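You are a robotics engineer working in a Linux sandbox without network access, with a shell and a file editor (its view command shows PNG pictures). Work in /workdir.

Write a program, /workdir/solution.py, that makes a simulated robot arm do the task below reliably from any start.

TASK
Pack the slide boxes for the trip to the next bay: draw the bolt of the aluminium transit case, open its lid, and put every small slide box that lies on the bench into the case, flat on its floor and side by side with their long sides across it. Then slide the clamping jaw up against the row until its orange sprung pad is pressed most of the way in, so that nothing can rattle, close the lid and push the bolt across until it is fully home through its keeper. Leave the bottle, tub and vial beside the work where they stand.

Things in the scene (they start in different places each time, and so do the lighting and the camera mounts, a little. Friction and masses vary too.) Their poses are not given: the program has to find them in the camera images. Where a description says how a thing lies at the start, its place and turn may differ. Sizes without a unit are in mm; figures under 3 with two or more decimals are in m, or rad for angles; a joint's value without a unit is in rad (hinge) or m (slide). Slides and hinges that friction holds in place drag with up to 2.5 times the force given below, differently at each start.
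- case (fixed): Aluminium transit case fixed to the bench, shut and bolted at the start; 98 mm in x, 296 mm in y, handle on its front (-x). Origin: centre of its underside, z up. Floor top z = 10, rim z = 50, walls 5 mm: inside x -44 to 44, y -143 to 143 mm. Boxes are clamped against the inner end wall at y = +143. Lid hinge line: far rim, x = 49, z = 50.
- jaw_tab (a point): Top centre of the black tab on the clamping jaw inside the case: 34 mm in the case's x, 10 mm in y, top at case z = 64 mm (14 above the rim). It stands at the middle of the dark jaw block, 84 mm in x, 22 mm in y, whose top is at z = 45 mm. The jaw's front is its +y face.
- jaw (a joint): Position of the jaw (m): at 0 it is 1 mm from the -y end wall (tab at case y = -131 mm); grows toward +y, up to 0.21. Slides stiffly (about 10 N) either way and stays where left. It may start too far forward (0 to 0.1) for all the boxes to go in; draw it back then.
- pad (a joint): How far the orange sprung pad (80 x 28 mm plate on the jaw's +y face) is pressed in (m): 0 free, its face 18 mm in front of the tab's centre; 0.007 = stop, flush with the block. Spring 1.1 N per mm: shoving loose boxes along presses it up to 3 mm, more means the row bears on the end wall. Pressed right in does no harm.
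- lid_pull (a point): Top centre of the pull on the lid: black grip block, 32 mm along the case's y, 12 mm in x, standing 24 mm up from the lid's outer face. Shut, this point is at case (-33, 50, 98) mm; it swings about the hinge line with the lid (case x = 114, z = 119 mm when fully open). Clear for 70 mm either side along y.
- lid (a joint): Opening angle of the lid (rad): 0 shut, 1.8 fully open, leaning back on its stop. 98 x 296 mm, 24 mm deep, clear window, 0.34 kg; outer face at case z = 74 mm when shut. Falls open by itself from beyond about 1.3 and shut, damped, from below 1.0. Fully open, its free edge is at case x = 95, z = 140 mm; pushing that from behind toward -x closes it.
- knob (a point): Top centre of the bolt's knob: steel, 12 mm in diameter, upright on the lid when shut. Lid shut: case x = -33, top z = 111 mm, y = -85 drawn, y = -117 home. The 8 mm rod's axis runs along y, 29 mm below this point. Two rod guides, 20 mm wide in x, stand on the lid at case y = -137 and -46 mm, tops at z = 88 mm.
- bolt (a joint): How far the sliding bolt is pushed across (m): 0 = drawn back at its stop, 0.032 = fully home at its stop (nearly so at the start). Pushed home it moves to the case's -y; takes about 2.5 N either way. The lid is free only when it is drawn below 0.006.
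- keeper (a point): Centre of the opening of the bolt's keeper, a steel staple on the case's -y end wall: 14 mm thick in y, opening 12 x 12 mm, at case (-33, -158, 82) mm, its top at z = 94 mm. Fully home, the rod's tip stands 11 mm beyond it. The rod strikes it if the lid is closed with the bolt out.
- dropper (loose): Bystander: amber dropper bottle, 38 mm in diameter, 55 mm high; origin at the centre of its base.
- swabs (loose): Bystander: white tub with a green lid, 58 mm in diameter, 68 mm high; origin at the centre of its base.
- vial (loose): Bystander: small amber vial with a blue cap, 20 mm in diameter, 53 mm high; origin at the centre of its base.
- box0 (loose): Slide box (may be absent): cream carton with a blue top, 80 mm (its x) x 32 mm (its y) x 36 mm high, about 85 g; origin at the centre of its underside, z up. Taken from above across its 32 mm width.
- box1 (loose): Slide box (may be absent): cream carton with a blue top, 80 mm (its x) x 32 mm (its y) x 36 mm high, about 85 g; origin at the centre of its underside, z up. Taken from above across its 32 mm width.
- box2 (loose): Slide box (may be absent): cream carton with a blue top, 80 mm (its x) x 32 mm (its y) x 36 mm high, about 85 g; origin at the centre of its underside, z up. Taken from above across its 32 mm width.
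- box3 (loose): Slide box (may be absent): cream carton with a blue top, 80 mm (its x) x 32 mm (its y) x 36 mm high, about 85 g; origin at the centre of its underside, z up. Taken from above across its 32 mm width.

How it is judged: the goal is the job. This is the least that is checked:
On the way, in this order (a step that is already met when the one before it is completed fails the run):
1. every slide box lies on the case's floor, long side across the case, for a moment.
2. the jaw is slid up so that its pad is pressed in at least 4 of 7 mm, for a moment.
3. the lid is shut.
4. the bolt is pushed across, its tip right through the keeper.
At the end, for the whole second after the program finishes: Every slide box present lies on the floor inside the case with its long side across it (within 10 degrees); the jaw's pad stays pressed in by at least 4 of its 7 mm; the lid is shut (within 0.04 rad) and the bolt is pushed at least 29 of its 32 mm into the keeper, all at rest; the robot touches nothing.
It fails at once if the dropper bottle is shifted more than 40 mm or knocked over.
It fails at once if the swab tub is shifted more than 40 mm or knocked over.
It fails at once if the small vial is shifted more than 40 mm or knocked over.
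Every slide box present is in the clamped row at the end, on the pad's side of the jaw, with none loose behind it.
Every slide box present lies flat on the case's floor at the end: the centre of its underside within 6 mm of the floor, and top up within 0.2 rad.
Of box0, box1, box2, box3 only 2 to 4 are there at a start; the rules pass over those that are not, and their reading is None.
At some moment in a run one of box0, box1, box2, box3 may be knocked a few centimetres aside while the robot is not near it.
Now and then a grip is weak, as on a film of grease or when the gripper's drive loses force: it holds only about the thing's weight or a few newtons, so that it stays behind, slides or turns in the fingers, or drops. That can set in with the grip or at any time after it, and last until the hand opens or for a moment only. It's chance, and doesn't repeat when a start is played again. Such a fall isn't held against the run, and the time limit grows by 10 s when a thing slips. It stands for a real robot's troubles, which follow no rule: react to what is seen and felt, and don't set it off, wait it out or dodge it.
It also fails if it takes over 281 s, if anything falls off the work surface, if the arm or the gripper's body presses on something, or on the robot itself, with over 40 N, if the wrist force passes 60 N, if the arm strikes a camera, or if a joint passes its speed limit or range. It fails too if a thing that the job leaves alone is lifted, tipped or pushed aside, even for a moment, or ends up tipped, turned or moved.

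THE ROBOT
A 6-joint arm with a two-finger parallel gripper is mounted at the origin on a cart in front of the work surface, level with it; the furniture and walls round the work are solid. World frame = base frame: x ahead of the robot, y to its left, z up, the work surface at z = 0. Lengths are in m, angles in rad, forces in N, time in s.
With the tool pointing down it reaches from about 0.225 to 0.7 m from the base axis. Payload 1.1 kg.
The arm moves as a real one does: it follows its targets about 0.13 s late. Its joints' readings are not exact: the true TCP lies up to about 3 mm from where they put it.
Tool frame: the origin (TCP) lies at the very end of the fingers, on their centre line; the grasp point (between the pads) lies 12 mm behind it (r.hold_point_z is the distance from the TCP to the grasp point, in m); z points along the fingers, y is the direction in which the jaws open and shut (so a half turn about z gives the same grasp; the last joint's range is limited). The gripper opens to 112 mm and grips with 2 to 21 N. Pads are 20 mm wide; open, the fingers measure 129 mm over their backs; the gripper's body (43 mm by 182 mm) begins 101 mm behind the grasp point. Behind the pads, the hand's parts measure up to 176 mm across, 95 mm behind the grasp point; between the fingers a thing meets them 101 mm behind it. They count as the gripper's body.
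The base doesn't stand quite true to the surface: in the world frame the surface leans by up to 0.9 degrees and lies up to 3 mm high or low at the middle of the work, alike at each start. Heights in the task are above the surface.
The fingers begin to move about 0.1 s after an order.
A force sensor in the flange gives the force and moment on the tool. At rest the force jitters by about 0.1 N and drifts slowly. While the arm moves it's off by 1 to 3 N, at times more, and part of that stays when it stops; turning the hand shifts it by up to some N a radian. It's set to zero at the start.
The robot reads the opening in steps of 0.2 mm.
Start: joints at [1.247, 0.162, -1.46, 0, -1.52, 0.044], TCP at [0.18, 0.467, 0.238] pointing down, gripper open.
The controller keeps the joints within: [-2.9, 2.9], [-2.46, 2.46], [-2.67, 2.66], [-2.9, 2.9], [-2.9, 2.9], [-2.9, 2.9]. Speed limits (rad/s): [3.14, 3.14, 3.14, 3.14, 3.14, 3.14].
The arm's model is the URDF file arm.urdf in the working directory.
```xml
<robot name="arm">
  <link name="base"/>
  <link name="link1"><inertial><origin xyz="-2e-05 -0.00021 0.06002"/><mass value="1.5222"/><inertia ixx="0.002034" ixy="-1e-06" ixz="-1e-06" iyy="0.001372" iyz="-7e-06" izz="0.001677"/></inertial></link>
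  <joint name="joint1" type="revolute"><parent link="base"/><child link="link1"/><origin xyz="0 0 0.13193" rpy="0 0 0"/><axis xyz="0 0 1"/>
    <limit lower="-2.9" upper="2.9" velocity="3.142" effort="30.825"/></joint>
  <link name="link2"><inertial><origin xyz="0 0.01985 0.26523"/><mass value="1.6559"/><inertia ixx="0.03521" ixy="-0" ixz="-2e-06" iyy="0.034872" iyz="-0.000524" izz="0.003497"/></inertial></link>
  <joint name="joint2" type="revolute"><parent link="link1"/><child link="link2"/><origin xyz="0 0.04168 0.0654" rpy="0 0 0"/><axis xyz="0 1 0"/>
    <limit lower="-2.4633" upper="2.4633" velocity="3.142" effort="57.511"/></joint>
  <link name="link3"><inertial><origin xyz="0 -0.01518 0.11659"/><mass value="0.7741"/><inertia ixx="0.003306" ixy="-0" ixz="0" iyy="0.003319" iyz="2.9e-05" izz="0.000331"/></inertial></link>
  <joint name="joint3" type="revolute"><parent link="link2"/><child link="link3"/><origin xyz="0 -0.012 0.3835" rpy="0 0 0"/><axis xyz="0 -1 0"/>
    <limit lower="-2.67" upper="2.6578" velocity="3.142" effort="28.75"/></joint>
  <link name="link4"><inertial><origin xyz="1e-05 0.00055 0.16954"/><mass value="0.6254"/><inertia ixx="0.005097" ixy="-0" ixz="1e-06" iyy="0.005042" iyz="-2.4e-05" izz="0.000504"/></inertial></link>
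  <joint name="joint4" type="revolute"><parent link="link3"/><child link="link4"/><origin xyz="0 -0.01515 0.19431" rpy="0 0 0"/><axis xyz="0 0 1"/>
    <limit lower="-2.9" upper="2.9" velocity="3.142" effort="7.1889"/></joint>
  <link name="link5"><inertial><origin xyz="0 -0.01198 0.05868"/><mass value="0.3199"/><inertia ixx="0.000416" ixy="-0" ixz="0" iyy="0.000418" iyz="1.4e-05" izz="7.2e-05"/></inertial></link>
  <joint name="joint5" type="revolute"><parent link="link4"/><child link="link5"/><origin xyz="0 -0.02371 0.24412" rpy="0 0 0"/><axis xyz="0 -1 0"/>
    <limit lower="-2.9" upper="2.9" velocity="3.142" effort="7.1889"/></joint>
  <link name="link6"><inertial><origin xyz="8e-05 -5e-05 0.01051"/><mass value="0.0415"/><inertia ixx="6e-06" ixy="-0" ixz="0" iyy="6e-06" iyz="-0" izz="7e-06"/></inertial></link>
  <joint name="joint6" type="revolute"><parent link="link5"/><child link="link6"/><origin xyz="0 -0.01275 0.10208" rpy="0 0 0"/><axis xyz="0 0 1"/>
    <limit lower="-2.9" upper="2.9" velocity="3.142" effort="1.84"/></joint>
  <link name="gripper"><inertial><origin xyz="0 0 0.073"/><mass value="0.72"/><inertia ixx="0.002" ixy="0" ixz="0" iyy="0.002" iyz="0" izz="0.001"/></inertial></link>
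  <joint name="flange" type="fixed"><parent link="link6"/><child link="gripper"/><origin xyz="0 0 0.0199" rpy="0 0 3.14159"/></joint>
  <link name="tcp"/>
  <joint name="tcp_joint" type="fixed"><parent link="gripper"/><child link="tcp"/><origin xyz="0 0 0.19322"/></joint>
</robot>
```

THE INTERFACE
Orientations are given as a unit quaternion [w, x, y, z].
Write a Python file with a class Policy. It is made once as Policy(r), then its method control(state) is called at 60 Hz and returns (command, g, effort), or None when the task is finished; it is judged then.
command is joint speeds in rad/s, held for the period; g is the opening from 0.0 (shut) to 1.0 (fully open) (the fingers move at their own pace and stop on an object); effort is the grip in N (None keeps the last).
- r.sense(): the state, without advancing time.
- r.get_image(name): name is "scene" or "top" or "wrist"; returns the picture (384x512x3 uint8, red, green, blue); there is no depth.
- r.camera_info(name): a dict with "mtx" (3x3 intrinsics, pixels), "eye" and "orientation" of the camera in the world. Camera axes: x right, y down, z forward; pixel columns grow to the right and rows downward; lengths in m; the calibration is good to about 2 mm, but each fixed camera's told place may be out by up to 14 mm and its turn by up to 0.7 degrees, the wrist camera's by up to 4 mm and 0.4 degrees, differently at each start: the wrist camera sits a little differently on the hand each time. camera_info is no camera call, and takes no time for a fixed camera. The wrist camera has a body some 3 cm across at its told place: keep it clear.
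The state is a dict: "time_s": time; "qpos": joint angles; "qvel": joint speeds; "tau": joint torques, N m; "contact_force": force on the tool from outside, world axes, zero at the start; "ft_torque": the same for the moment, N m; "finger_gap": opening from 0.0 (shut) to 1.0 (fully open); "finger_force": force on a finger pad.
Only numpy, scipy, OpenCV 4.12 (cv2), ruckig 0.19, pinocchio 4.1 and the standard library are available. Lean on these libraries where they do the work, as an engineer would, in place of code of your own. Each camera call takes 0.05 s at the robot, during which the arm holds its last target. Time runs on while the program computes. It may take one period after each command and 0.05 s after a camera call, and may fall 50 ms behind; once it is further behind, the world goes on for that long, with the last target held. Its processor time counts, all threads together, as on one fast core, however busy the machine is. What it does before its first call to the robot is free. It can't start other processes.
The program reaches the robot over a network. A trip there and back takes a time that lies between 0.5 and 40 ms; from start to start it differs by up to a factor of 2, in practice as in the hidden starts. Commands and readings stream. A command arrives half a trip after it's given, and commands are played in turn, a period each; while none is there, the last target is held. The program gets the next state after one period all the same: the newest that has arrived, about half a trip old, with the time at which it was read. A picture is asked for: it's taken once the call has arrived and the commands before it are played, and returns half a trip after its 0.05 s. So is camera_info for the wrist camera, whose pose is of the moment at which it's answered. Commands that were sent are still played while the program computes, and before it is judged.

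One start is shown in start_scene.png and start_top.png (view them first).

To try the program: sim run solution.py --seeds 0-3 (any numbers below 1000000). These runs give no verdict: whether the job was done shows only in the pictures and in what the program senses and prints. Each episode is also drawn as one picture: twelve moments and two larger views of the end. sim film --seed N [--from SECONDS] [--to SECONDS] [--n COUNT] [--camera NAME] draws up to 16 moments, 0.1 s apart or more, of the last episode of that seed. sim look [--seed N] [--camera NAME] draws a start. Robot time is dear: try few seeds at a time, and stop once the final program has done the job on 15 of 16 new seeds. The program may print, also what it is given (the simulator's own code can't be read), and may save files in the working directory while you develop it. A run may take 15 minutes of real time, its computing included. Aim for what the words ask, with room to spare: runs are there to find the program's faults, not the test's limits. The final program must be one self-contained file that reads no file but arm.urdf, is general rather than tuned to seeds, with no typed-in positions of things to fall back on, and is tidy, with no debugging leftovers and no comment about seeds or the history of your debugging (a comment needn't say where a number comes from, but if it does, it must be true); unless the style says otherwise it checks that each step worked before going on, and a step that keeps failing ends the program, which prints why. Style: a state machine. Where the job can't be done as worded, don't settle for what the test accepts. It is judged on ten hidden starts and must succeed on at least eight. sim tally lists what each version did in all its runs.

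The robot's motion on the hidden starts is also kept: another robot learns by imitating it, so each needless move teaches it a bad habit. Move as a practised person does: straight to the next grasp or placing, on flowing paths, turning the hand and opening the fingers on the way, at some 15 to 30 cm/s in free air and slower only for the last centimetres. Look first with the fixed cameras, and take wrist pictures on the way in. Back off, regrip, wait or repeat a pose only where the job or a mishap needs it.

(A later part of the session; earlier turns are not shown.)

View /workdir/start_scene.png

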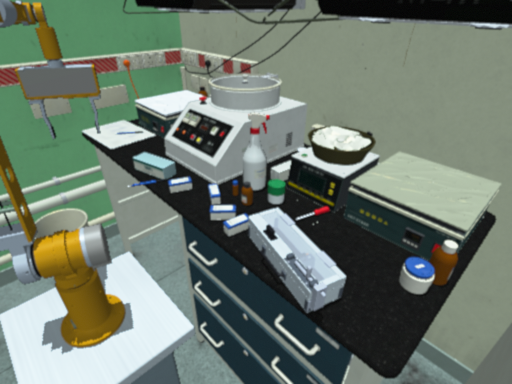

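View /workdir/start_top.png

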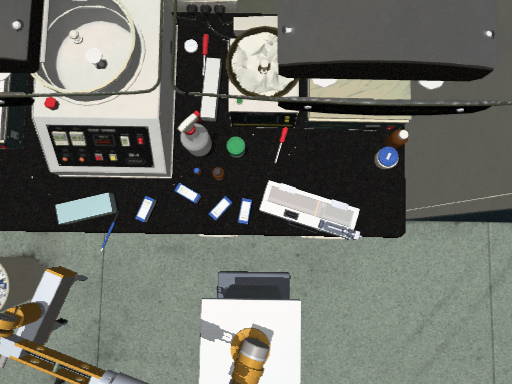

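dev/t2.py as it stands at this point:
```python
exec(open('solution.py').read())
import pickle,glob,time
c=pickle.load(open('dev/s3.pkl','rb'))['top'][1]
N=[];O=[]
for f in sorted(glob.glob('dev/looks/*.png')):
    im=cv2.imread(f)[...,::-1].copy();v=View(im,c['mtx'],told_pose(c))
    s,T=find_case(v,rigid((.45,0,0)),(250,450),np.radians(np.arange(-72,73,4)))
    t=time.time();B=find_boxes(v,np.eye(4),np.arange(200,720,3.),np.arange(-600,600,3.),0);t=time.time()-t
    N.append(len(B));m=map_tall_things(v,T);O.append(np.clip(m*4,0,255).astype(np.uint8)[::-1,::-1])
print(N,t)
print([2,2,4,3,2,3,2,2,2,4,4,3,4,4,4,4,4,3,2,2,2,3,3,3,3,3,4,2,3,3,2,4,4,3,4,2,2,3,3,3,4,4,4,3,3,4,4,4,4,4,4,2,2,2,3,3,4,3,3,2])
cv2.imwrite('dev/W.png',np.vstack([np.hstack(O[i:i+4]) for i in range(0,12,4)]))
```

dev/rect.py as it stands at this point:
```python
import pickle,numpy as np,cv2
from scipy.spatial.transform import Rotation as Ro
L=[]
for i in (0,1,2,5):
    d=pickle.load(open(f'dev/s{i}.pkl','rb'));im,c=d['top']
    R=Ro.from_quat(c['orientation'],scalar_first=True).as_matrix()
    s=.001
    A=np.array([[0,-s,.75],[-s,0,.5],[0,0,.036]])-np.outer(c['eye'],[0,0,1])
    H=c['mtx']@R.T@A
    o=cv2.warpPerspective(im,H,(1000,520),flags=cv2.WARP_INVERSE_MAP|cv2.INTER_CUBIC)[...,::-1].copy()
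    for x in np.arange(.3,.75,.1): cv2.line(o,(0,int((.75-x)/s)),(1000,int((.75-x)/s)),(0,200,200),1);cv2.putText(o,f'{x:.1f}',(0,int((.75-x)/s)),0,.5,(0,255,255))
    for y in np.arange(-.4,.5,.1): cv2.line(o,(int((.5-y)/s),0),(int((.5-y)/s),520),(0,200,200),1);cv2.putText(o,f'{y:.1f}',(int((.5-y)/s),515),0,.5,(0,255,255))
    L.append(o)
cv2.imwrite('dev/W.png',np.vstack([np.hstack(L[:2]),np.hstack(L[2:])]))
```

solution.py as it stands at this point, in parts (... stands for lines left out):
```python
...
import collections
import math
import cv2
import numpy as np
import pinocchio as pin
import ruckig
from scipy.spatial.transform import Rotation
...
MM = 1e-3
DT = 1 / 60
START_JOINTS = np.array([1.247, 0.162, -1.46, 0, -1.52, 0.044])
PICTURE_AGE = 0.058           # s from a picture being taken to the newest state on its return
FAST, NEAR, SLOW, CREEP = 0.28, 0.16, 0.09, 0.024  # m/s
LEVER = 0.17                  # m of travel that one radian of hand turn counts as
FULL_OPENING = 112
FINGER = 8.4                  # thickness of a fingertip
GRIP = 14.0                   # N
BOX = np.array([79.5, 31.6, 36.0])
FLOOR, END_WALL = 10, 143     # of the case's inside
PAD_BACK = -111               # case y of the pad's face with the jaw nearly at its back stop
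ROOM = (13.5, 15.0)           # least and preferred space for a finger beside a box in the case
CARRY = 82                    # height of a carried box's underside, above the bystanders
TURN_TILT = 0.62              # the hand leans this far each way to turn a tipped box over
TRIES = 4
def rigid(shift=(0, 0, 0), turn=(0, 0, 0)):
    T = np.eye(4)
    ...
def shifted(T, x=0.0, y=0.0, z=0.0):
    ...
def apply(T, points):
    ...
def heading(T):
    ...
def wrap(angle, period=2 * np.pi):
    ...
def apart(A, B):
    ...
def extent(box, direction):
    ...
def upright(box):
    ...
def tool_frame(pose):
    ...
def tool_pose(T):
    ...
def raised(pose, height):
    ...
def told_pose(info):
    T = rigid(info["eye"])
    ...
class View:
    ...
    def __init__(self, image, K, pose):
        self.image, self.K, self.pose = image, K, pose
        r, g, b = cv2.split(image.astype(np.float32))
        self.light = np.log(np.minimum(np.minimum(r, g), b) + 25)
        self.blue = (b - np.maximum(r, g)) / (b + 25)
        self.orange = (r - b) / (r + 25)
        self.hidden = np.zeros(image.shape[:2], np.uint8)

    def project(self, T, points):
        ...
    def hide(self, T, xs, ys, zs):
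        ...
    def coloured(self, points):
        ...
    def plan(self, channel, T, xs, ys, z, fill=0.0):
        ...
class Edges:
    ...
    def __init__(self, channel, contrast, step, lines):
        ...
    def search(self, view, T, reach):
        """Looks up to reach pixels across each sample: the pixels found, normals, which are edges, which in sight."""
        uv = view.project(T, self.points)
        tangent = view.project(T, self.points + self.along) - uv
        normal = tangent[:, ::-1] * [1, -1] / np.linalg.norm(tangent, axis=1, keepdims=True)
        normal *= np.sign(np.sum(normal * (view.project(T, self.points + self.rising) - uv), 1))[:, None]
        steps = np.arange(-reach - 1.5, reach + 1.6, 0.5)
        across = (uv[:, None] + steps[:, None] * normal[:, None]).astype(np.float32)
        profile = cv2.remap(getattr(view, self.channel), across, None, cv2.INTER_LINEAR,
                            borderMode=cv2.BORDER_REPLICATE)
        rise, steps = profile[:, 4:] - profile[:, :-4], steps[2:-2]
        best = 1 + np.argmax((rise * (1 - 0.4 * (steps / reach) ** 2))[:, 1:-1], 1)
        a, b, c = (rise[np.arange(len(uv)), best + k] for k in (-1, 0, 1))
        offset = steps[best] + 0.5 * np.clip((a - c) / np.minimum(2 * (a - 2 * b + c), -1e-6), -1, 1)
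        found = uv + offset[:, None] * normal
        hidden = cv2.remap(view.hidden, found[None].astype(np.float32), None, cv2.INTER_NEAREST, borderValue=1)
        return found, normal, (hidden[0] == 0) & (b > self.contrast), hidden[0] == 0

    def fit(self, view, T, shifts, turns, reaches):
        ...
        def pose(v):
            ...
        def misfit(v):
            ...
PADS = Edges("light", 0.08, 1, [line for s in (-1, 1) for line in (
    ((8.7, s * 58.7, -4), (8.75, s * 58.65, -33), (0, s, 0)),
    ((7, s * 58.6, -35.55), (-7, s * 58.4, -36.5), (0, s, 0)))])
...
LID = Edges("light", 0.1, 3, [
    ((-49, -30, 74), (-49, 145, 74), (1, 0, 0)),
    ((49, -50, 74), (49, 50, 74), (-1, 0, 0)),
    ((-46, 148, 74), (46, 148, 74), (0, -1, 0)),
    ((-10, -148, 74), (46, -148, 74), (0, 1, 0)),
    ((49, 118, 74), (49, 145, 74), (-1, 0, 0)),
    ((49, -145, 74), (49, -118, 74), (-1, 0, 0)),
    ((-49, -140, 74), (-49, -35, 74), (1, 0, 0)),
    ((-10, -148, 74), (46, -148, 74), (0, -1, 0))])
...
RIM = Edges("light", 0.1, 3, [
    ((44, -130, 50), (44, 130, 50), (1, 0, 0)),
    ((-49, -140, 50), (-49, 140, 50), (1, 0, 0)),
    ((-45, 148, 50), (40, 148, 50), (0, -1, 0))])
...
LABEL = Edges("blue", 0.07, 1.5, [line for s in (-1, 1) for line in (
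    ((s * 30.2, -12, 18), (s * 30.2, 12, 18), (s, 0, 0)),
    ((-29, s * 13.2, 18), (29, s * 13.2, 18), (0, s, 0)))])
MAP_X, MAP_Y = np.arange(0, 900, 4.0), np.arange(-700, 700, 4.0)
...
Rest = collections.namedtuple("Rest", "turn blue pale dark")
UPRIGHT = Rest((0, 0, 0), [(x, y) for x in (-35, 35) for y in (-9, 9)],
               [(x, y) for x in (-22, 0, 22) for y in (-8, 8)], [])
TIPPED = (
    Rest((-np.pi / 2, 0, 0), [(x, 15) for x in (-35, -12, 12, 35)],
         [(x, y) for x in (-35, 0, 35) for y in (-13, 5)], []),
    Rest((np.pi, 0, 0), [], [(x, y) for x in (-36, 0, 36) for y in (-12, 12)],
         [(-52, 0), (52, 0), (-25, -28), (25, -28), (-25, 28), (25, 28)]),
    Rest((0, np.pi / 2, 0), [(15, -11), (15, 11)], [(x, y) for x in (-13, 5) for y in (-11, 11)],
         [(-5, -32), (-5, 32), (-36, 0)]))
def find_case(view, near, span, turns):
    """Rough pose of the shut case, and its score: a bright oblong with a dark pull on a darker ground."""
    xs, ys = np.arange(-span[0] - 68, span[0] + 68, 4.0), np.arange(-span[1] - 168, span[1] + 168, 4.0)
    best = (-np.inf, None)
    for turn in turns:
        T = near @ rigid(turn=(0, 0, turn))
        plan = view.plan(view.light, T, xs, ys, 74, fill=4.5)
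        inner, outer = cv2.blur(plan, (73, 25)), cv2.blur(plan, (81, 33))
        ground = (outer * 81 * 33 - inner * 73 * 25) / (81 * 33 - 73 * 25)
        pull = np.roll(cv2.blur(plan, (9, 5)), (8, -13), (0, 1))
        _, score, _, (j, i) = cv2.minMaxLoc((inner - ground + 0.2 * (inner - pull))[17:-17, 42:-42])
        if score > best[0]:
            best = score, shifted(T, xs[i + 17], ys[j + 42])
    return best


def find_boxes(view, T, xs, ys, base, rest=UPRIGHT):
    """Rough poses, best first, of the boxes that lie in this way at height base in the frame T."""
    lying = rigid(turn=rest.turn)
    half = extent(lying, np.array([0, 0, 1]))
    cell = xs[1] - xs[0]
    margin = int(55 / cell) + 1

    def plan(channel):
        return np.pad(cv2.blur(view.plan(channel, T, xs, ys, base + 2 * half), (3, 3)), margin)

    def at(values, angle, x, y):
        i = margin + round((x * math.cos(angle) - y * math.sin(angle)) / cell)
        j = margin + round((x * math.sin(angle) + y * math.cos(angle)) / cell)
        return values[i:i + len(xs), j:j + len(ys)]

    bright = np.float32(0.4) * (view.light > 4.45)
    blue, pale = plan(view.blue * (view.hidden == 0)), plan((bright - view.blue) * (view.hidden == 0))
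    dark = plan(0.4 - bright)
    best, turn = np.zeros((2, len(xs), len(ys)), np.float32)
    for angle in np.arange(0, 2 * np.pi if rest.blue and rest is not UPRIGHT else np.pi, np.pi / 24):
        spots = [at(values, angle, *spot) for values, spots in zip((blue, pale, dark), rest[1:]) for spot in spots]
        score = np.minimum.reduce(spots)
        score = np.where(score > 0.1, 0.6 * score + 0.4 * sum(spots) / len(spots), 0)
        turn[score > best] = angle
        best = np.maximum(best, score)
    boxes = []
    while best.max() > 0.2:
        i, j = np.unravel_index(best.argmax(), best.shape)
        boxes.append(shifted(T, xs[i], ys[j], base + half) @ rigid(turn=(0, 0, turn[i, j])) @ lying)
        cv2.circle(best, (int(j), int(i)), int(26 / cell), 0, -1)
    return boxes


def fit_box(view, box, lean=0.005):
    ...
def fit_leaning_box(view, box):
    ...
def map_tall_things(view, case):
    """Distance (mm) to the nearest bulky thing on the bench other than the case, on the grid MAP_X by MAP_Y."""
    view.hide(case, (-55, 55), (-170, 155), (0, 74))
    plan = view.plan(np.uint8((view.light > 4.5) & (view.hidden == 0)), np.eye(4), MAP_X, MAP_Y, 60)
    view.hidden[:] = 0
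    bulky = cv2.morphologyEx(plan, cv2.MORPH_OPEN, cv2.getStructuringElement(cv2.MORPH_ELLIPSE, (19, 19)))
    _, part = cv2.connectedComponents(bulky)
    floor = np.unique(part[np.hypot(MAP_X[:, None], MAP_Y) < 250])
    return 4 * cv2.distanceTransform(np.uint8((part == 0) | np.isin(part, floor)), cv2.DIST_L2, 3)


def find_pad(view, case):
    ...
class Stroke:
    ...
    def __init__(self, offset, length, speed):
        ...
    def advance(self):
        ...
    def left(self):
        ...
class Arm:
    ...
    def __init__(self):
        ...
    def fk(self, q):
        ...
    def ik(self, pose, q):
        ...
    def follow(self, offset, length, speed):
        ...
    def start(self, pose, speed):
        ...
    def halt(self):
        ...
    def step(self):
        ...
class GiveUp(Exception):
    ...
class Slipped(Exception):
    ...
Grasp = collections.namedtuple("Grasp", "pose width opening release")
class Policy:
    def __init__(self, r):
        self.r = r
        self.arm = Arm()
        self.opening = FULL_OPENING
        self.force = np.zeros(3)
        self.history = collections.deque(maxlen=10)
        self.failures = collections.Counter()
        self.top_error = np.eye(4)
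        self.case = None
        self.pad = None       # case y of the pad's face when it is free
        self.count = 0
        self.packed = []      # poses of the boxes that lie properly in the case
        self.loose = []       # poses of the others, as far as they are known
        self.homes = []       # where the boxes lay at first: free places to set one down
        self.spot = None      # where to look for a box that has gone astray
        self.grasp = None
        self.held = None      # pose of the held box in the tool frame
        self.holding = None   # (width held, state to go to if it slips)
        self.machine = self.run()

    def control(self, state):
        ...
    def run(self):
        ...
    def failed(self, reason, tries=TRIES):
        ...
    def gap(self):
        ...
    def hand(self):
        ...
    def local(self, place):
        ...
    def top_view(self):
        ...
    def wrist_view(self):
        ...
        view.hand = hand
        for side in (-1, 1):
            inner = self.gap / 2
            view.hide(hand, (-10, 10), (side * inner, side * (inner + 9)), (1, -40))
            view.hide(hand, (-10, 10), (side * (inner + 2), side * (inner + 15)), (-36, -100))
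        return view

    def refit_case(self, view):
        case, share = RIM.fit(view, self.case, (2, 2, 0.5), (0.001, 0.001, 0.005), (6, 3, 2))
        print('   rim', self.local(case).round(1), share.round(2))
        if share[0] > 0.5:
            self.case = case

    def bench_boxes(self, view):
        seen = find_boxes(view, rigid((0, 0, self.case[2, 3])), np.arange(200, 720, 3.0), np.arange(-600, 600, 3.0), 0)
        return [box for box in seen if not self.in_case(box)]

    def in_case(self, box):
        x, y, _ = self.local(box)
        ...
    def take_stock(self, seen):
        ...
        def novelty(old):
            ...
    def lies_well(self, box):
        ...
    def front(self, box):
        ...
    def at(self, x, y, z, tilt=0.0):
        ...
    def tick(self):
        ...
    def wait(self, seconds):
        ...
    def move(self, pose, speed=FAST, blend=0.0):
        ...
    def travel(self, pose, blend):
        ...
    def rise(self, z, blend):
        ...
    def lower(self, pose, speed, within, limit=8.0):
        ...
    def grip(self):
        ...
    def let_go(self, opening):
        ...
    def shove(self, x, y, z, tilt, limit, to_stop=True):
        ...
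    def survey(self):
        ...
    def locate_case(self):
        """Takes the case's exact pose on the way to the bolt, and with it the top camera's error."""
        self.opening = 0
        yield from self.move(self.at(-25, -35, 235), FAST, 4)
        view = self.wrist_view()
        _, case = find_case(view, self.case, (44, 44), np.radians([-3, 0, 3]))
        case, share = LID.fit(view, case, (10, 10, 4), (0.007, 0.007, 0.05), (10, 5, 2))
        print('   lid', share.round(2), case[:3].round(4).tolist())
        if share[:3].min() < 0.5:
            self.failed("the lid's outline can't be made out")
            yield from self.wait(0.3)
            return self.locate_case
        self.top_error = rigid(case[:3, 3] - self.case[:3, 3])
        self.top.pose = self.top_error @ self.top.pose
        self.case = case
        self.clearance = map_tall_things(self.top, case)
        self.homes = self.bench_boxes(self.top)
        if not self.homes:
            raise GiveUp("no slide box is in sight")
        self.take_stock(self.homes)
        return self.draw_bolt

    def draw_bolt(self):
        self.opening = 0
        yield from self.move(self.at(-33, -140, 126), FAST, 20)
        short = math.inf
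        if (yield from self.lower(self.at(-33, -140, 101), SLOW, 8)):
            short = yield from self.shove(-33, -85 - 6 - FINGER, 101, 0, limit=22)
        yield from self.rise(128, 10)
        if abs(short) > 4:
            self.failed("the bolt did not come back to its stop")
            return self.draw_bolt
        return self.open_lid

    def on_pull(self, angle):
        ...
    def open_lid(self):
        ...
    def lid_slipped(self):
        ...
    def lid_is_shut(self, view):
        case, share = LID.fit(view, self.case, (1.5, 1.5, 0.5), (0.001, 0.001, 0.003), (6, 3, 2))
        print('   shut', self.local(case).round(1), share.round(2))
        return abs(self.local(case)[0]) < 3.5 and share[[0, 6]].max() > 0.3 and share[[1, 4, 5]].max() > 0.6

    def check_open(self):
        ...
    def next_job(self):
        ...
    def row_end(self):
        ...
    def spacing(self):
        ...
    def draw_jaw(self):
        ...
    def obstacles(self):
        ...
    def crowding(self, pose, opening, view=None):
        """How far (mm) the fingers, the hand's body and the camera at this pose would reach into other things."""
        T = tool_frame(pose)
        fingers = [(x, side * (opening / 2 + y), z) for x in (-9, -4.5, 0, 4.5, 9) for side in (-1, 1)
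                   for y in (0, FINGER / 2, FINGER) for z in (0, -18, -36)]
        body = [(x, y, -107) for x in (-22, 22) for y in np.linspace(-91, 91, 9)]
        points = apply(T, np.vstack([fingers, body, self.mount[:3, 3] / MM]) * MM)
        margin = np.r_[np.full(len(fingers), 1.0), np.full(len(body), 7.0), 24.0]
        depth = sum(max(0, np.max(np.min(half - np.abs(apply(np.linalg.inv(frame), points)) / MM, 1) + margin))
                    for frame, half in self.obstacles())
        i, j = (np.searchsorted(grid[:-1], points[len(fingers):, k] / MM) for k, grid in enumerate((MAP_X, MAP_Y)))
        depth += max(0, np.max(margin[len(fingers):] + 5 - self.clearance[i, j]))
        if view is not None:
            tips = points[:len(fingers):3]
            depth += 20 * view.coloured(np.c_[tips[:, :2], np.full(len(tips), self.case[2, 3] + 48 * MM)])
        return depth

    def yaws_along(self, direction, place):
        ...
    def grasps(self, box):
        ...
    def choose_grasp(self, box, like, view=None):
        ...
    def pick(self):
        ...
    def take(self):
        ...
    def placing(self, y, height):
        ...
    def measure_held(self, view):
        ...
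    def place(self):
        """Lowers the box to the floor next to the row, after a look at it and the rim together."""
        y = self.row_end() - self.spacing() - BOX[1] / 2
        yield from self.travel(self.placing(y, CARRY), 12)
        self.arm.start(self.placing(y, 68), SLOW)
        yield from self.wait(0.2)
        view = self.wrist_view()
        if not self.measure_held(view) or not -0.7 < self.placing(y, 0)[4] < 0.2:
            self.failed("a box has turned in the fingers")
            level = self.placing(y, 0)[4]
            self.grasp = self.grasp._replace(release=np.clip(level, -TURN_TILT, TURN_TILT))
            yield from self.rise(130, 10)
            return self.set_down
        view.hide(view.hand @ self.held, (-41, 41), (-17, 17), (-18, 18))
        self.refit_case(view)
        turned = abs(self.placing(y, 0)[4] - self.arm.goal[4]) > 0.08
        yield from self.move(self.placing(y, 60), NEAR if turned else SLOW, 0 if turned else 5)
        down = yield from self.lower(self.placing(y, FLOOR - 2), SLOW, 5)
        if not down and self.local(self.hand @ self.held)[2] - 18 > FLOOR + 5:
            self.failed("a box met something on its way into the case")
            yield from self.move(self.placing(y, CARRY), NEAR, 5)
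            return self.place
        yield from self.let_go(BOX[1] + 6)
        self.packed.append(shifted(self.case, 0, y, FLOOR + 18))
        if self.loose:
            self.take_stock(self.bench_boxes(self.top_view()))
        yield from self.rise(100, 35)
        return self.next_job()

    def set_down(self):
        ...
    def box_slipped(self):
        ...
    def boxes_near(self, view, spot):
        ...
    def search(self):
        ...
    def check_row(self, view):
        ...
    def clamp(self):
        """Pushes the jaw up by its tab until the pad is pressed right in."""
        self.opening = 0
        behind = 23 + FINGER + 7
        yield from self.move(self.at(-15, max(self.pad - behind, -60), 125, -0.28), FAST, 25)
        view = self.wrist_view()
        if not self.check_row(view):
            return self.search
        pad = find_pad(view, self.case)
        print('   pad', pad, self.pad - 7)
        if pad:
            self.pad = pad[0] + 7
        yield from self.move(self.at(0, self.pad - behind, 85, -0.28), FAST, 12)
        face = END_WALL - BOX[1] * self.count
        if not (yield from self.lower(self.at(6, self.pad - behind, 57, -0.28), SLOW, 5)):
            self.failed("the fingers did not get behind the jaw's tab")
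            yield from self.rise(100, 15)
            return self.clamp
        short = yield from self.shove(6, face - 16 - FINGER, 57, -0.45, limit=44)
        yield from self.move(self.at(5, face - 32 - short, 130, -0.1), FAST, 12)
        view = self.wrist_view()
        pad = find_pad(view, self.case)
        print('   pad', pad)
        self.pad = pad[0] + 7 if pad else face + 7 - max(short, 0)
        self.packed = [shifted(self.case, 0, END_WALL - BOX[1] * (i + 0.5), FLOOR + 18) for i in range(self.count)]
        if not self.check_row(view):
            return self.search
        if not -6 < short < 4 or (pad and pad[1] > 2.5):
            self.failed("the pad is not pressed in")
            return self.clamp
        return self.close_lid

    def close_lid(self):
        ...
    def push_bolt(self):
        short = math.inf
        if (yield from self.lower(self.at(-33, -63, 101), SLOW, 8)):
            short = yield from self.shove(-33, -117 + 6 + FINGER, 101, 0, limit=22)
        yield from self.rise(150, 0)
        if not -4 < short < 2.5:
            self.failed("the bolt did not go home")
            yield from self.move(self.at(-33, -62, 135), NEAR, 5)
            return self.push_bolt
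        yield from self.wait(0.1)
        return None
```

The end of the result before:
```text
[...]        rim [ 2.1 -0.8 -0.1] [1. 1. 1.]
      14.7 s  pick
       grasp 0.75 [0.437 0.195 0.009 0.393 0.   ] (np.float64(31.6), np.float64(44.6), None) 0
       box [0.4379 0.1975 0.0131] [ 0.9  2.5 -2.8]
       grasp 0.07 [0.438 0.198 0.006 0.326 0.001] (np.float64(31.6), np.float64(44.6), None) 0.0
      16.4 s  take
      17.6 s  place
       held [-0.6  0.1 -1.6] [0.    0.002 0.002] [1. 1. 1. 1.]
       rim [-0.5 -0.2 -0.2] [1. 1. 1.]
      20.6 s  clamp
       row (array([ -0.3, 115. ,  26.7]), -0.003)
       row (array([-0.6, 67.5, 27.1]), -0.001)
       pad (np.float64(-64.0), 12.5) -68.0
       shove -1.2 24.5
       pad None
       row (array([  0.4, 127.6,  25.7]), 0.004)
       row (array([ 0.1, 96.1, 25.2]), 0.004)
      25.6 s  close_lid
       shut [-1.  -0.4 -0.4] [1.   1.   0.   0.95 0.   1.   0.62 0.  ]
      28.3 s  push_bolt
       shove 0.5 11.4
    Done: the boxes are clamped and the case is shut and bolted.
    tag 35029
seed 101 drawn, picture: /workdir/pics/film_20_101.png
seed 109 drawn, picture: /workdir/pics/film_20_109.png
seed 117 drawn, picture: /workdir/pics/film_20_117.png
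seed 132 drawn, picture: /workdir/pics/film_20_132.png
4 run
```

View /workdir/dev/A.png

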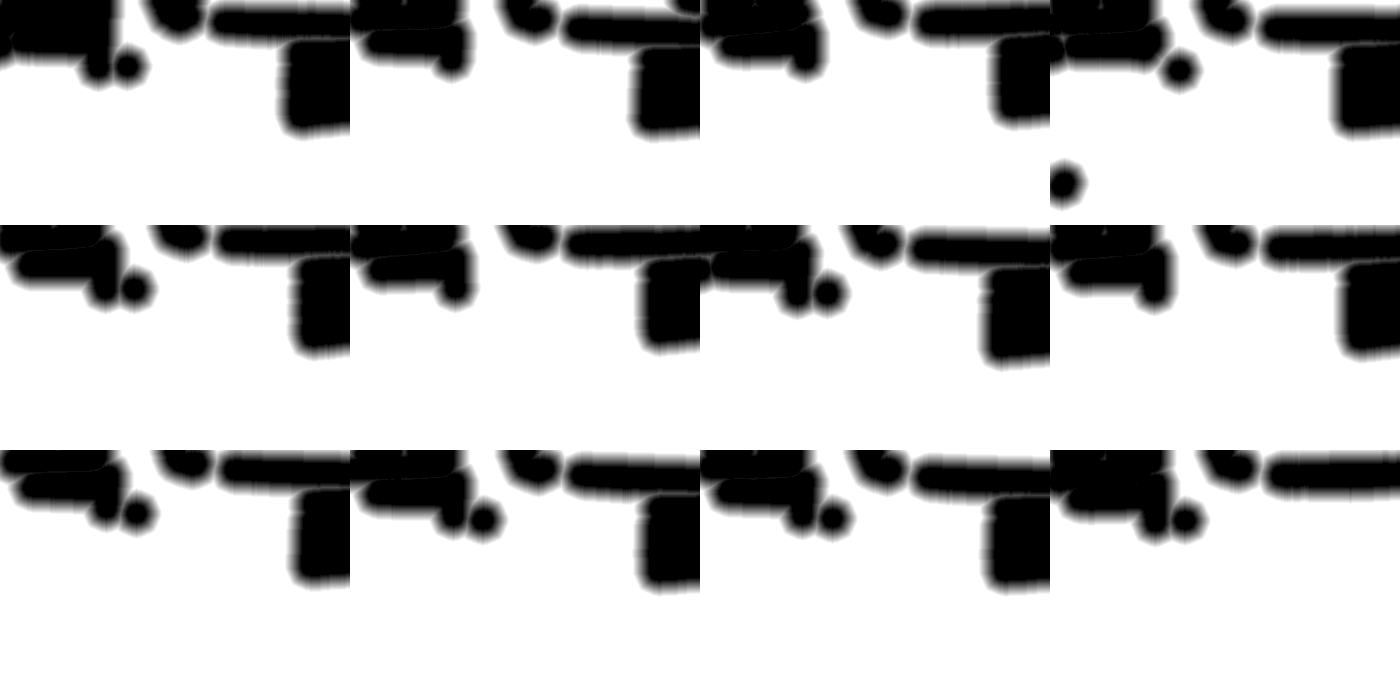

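```bash
cd /workdir; cat > dev/t5.py <<'E'
exec(open('solution.py').read())
import pickle
np.set_printoptions(precision=2,suppress=True,linewidth=200)
log,pics=pickle.load(open('dev/run_37066.pkl','rb'))
O=[]
sel=[1,4,[i for i,p in enumerate(pics) if p['name']=='clamp'][1],[i for i,p in enumerate(pics) if p['name']=='close_lid'][2]]
for i in sel:
    p=pics[i];v=View(p['im'],p['K'],p['pose']);C=pics[max(i,2)]['case']
    o=cv2.resize(p['im'][...,::-1],None,fx=2,fy=2,interpolation=cv2.INTER_CUBIC)
    for u in v.project(C,(LID if i in(sel[0],sel[3]) else RIM).points):cv2.circle(o,(int(2*u[0]+1),int(2*u[1]+1)),1,(0,0,255),-1)
    O.append(o)
cv2.imwrite('dev/W.png',np.vstack([np.hstack(O[:2]),np.hstack(O[2:])]))
E
python3 dev/t5.py
```

View /workdir/dev/W.png

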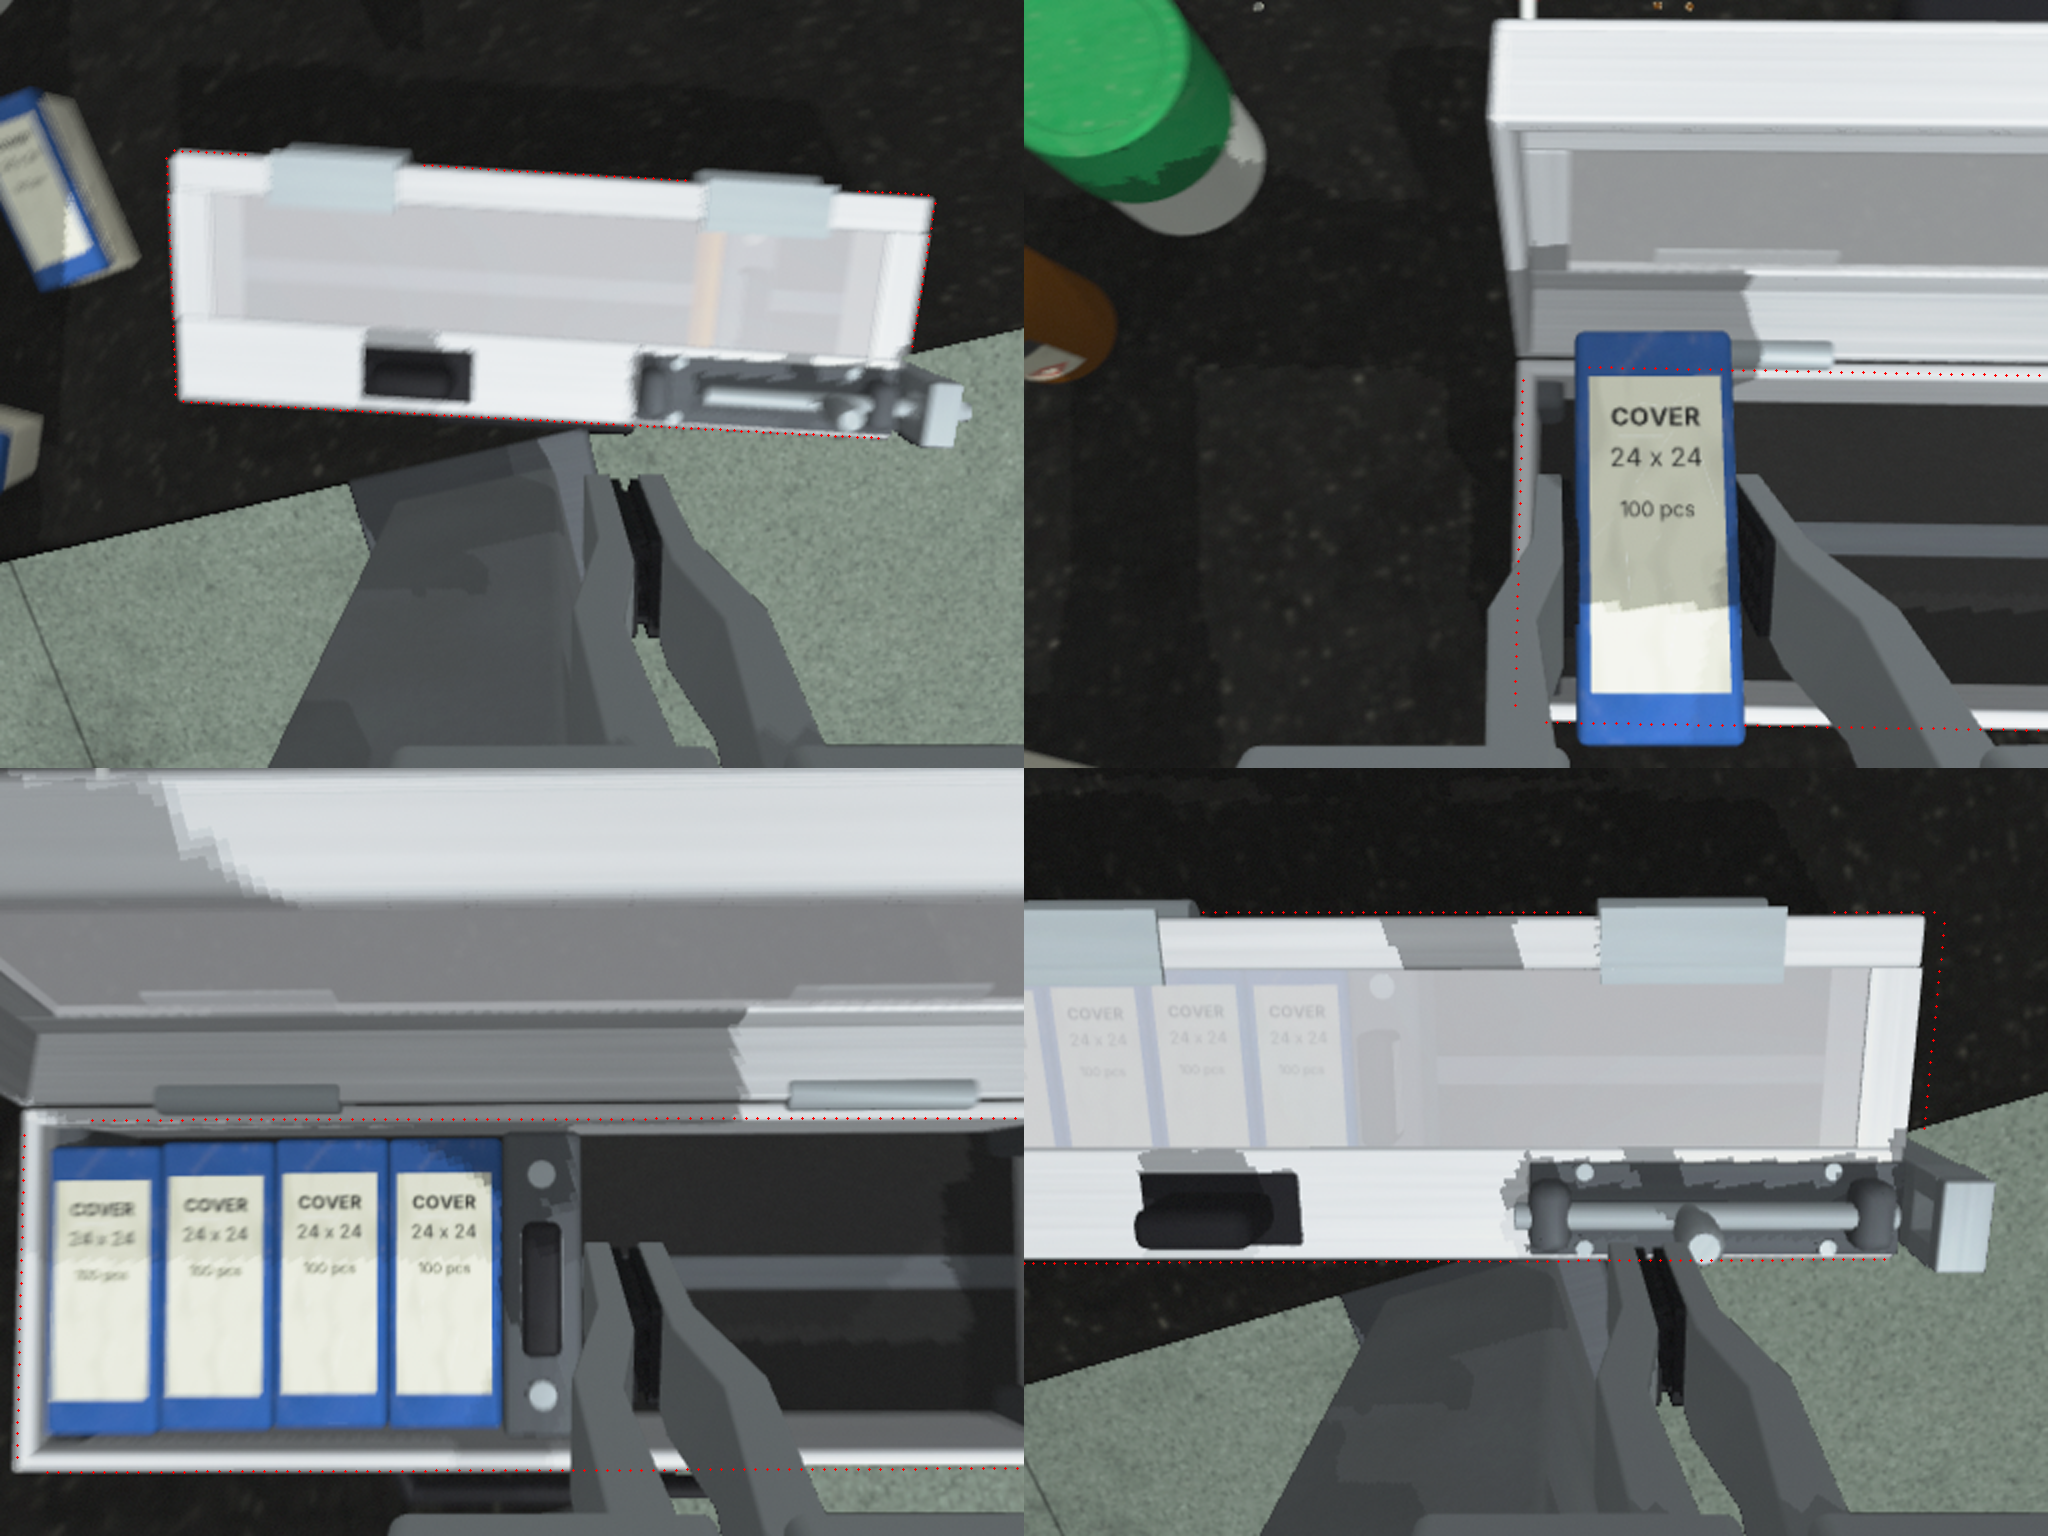

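```bash
cd /workdir; cat > dev/ed.py <<'E'
s=open('solution.py').read()
def between(a,b,new):
    global s
    i=s.index(a);j=s.index(b,i) if b else len(s);s=s[:i]+new+s[j:]
def rep(a,b):
    global s
    assert s.count(a)==1,(a,s.count(a));s=s.replace(a,b)
def save(): open('solution.py','w').write(s)
E
cat > dev/edit2.py <<'E'
exec(open('dev/ed.py').read())
rep('''self.light = np.log(np.minimum(np.minimum(r, g), b) + 25)''','''self.light = np.minimum(np.minimum(r, g), b) + 25''')
between('''        steps = np.arange(-reach - 1.5''','''        found = uv + offset''','''        steps = np.arange(-reach - 6, reach + 6.1, 0.5)
        across = (uv[:, None] + steps[:, None] * normal[:, None]).astype(np.float32)
        profile = cv2.remap(getattr(view, self.channel), across, None, cv2.INTER_LINEAR,
                            borderMode=cv2.BORDER_REPLICATE)
        # Brightness edges are picked by ratio, which holds in shadow, and centred by difference, which holds in blur.
        level = np.log(profile) if self.channel == "light" else profile
        rise, middles = level[:, 4:] - level[:, :-4], steps[2:-2]
        best = np.argmax(rise * (1 - 0.4 * (middles / reach) ** 2) * (np.abs(middles) <= reach), 1)
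        strength, offset = rise[np.arange(len(uv)), best], middles[best]
        slope, middles = np.maximum(np.diff(profile), 0) ** 2 + 1e-9, steps[1:] - 0.25
        for _ in range(3):
            weight = slope * np.exp(-0.5 * ((middles - offset[:, None]) / 1.8) ** 2)
            offset = weight @ middles / weight.sum(1)
''')
rep('(b > self.contrast)','(strength > self.contrast)')
rep('''plan = view.plan(view.light, T, xs, ys, 74, fill=4.5)''','''plan = np.log(view.plan(view.light, T, xs, ys, 74, fill=90))''')
rep('view.light > 4.45','view.light > 85')
rep('np.uint8((view.light > 4.5) & (view.hidden == 0))','np.uint8((view.light > 90) & (view.orange > -0.17) & (view.hidden == 0))')
rep('nearest bulky thing on','nearest bulky white or grey thing on')
rep('(19, 19)','(15, 15)')
rep('depth += max(0, np.max(margin[len(fingers):] + 5 - self.clearance[i, j]))','depth += 0.25 * max(0, np.max(margin[len(fingers):] + 8 - self.clearance[i, j]))')
between('    def refit_case','    def bench_boxes','''    def rim_seen(self, view):
        """The open case's pose by its rim in this picture, or the known pose if the rim is unclear."""
        case, share = RIM.fit(view, self.case, (2, 2, 0.5), (0.001, 0.001, 0.005), (7, 4, 2))
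        print('   rim', self.local(case).round(1), share.round(2))
        return case if share[0] > 0.5 else self.case

''')
rep('self.refit_case(view)','self.case = self.rim_seen(view)')
rep('''        yield from self.move(self.at(-25, -35, 235), FAST, 4)
''','''        yield from self.move(self.at(-25, -25, 240), FAST, 3)
        self.arm.start(self.at(-25, -30, 225), 2 * CREEP)
        yield from self.wait(0.25)
''')
rep('''        yield from self.rise(128, 10)
        if abs(short) > 4:''','''            self.knob_drawn = shifted(self.case, -33, -85 - short, 111)
        yield from self.rise(128, 10)
        if abs(short) > 5:''')
rep('''            short = yield from self.shove(-33, -117 + 6 + FINGER, 101, 0, limit=22)''','''            short = yield from self.shove(-33, self.local(self.knob_drawn)[1] - 32 + 6 + FINGER, 101, 0, limit=22)''')
rep('if not -4 < short < 2.5:','if not -5 < short < 2:')
rep('''(1.5, 1.5, 0.5), (0.001, 0.001, 0.003), (6, 3, 2))''','''(3, 3, 2), (0.002, 0.002, 0.005), (9, 5, 2))''')
rep('return abs(self.local(case)[0]) < 3.5 and','return np.abs(self.local(case)).max() < 6 and')
between('''        behind = 23''','''        print('   pad', pad, self.pad - 7)''','''        behind = 23 + FINGER + 9
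        y = max(self.pad - behind, -55, min(self.local(self.arm.goal)[1] - 25, (END_WALL + self.pad) / 2 - 17))
        yield from self.move(self.at(-15, y, 125, -0.28), FAST, 6)
        view = self.wrist_view()
        if not self.check_row(view):
            return self.search
        pad = find_pad(view, self.rim_seen(view))
''')
rep('if not -6 < short < 4','if not -7 < short < 4')
rep('''        self.count = 0
''','''        self.knob_drawn = None
        self.count = 0
''')
save()
E
python3 dev/edit2.py; python3 dev/t2.py; cat > dev/t6.py <<'E'
exec(open('solution.py').read())
import pickle,glob
np.set_printoptions(precision=2,suppress=True,linewidth=200)
def show(T): return np.r_[T[:3,3]*1000,Rotation.from_matrix(T[:3,:3]).as_euler('ZYX',degrees=True)]
m=Arm()
for i in range(8):
    d=pickle.load(open(f'dev/s{i}.pkl','rb'));im,c=d['wrist']
    told=np.linalg.inv(m.fk(d['st']['qpos']))@told_pose(c)
    e,sh=PADS.fit(View(im,c['mtx'],told),np.eye(4),(4,4,4),(0,0,.004),(16,8,3,2));print(show(np.linalg.inv(e)),sh)
for f in ['37066','35341','38277','35029','36307']:
    log,pics=pickle.load(open(f'dev/run_{f}.pkl','rb'));p=pics[1]
    C,sh=LID.fit(View(p['im'],p['K'],p['pose']),pics[2]['case'],(10,10,4),(.007,.007,.05),(10,5,2));print(f,show(C),sh)
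    for p in pics:
        v=View(p['im'],p['K'],p['pose'])
        if p['cam']=='wrist':v.hidden=p['hidden']
        if p['name']=='close_lid' and p['t']<43:
            T,sh=LID.fit(v,C,(3,3,2),(.002,.002,.005),(9,5,2));print('   shut',show(np.linalg.inv(C)@T),sh)
        if p['name']=='clamp' and 'packed' in p:
            print('   row',[None if (b:=fit_box(v,e)) is None else show(np.linalg.inv(C)@b)[2].round(1) for e in p['packed']])
E
python3 dev/t6.py
```

View /workdir/dev/W.png

```text
[2, 2, 4, 3, 2, 3, 2, 2, 2, 4, 4, 3, 4, 4, 4, 4, 4, 3, 2, 2, 2, 3, 3, 3, 3, 3, 4, 2, 3, 3, 2, 4, 4, 3, 4, 2, 2, 3, 3, 3, 4, 4, 4, 3, 3, 4, 4, 4, 4, 4, 4, 2, 2, 2, 3, 3, 4, 3, 3, 2] 0.012747526168823242
[2, 2, 4, 3, 2, 3, 2, 2, 2, 4, 4, 3, 4, 4, 4, 4, 4, 3, 2, 2, 2, 3, 3, 3, 3, 3, 4, 2, 3, 3, 2, 4, 4, 3, 4, 2, 2, 3, 3, 3, 4, 4, 4, 3, 3, 4, 4, 4, 4, 4, 4, 2, 2, 2, 3, 3, 4, 3, 3, 2]
[ 2.22 -2.06  0.22  0.16  0.    0.  ] [1. 1. 1. 1.]
[ 1.65  1.79 -0.12  0.17  0.    0.  ] [1. 1. 1. 1.]
[ 2.9  -1.51 -1.2  -0.15  0.    0.  ] [1. 1. 1. 1.]
[-0.04 -0.97  0.9   0.1   0.    0.  ] [1. 1. 1. 1.]
[-0.88 -0.93 -3.74  0.24  0.    0.  ] [1. 1. 1. 1.]
[-2.74 -1.87 -2.24 -0.07  0.    0.  ] [1. 1. 1. 1.]
[ 0.29 -2.09  2.13  0.13  0.    0.  ] [1. 1. 1. 1.]
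[0.25 0.17 0.33 0.23 0.   0.  ] [1. 1. 1. 1.]
37066 [ 432.08 -180.92    0.48  -16.75   -0.17    0.94] [1.   1.   0.97 1.   0.9  1.   0.97 0.  ]
   row [np.float64(24.0), np.float64(24.6), np.float64(26.3), np.float64(28.2)]
   row [None, np.float64(26.7), None, None]
   shut [-1.73  1.53 -3.53 -0.08 -0.   -0.03] [1.   0.88 0.   0.79 0.   0.   0.92 0.  ]
   shut [-1.88  1.48 -3.74 -0.06 -0.01 -0.03] [1.   1.   0.   0.79 0.   0.   0.92 0.  ]
   shut [-1.72  1.64 -3.23 -0.03 -0.   -0.03] [1.   0.76 0.   0.79 0.   0.6  0.96 0.  ]
   shut [-1.84  1.36 -3.89 -0.04 -0.01 -0.04] [1.   1.   0.   0.79 0.   0.   0.96 0.  ]
   shut [-1.73  1.51 -3.48 -0.06 -0.01 -0.02] [1.   0.76 0.   0.79 0.   0.   0.96 0.  ]
   shut [-1.72  1.54 -3.43 -0.05 -0.01 -0.03] [1.   0.74 0.   0.79 0.   0.   0.96 0.  ]
35341 [ 439.14 -176.5    -3.41  -24.47   -0.5    -0.44] [1. 1. 1. 1. 1. 1. 1. 0.]
   row [np.float64(26.1), np.float64(26.6), np.float64(26.6), np.float64(26.9)]
   row [None, np.float64(26.1), None, None]
   shut [ 0.36 -1.38 -0.57 -0.24 -0.   -0.03] [1.   1.   0.   0.95 0.   1.   0.89 0.05]
38277 [ 445.83 -225.66   -2.6   -24.17   -0.31   -0.51] [1.   1.   1.   1.   1.   1.   0.97 0.  ]
   row [np.float64(27.2), np.float64(27.2), np.float64(27.5)]
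   row [None, np.float64(26.2), None]
   shut [-0.81 -0.09 -1.04 -0.02 -0.   -0.05] [1.   1.   0.   1.   0.   1.   0.92 0.  ]
35029 [ 446.54 -209.24   -2.74  -20.48   -0.48   -0.52] [1.   1.   1.   1.   1.   1.   0.94 0.  ]
   row [np.float64(27.5), np.float64(27.9)]
   row [None, None]
   shut [ 0.49 -1.57 -0.74 -0.14 -0.    0.01] [1.   1.   0.   0.89 0.   1.   0.62 0.  ]
36307 [ 433.5  -214.59   -2.36  -28.02   -0.49   -0.05] [1.   1.   1.   0.95 1.   1.   0.97 0.  ]
   shut [ 4.39  2.82 11.77 -0.18  0.04 -0.08] [1.   1.   0.   0.21 0.   1.   1.   0.05]
   shut [-0.38 -1.03 -1.56 -0.15 -0.   -0.06] [1.   1.   0.   0.68 0.   1.   0.85 0.21]
```

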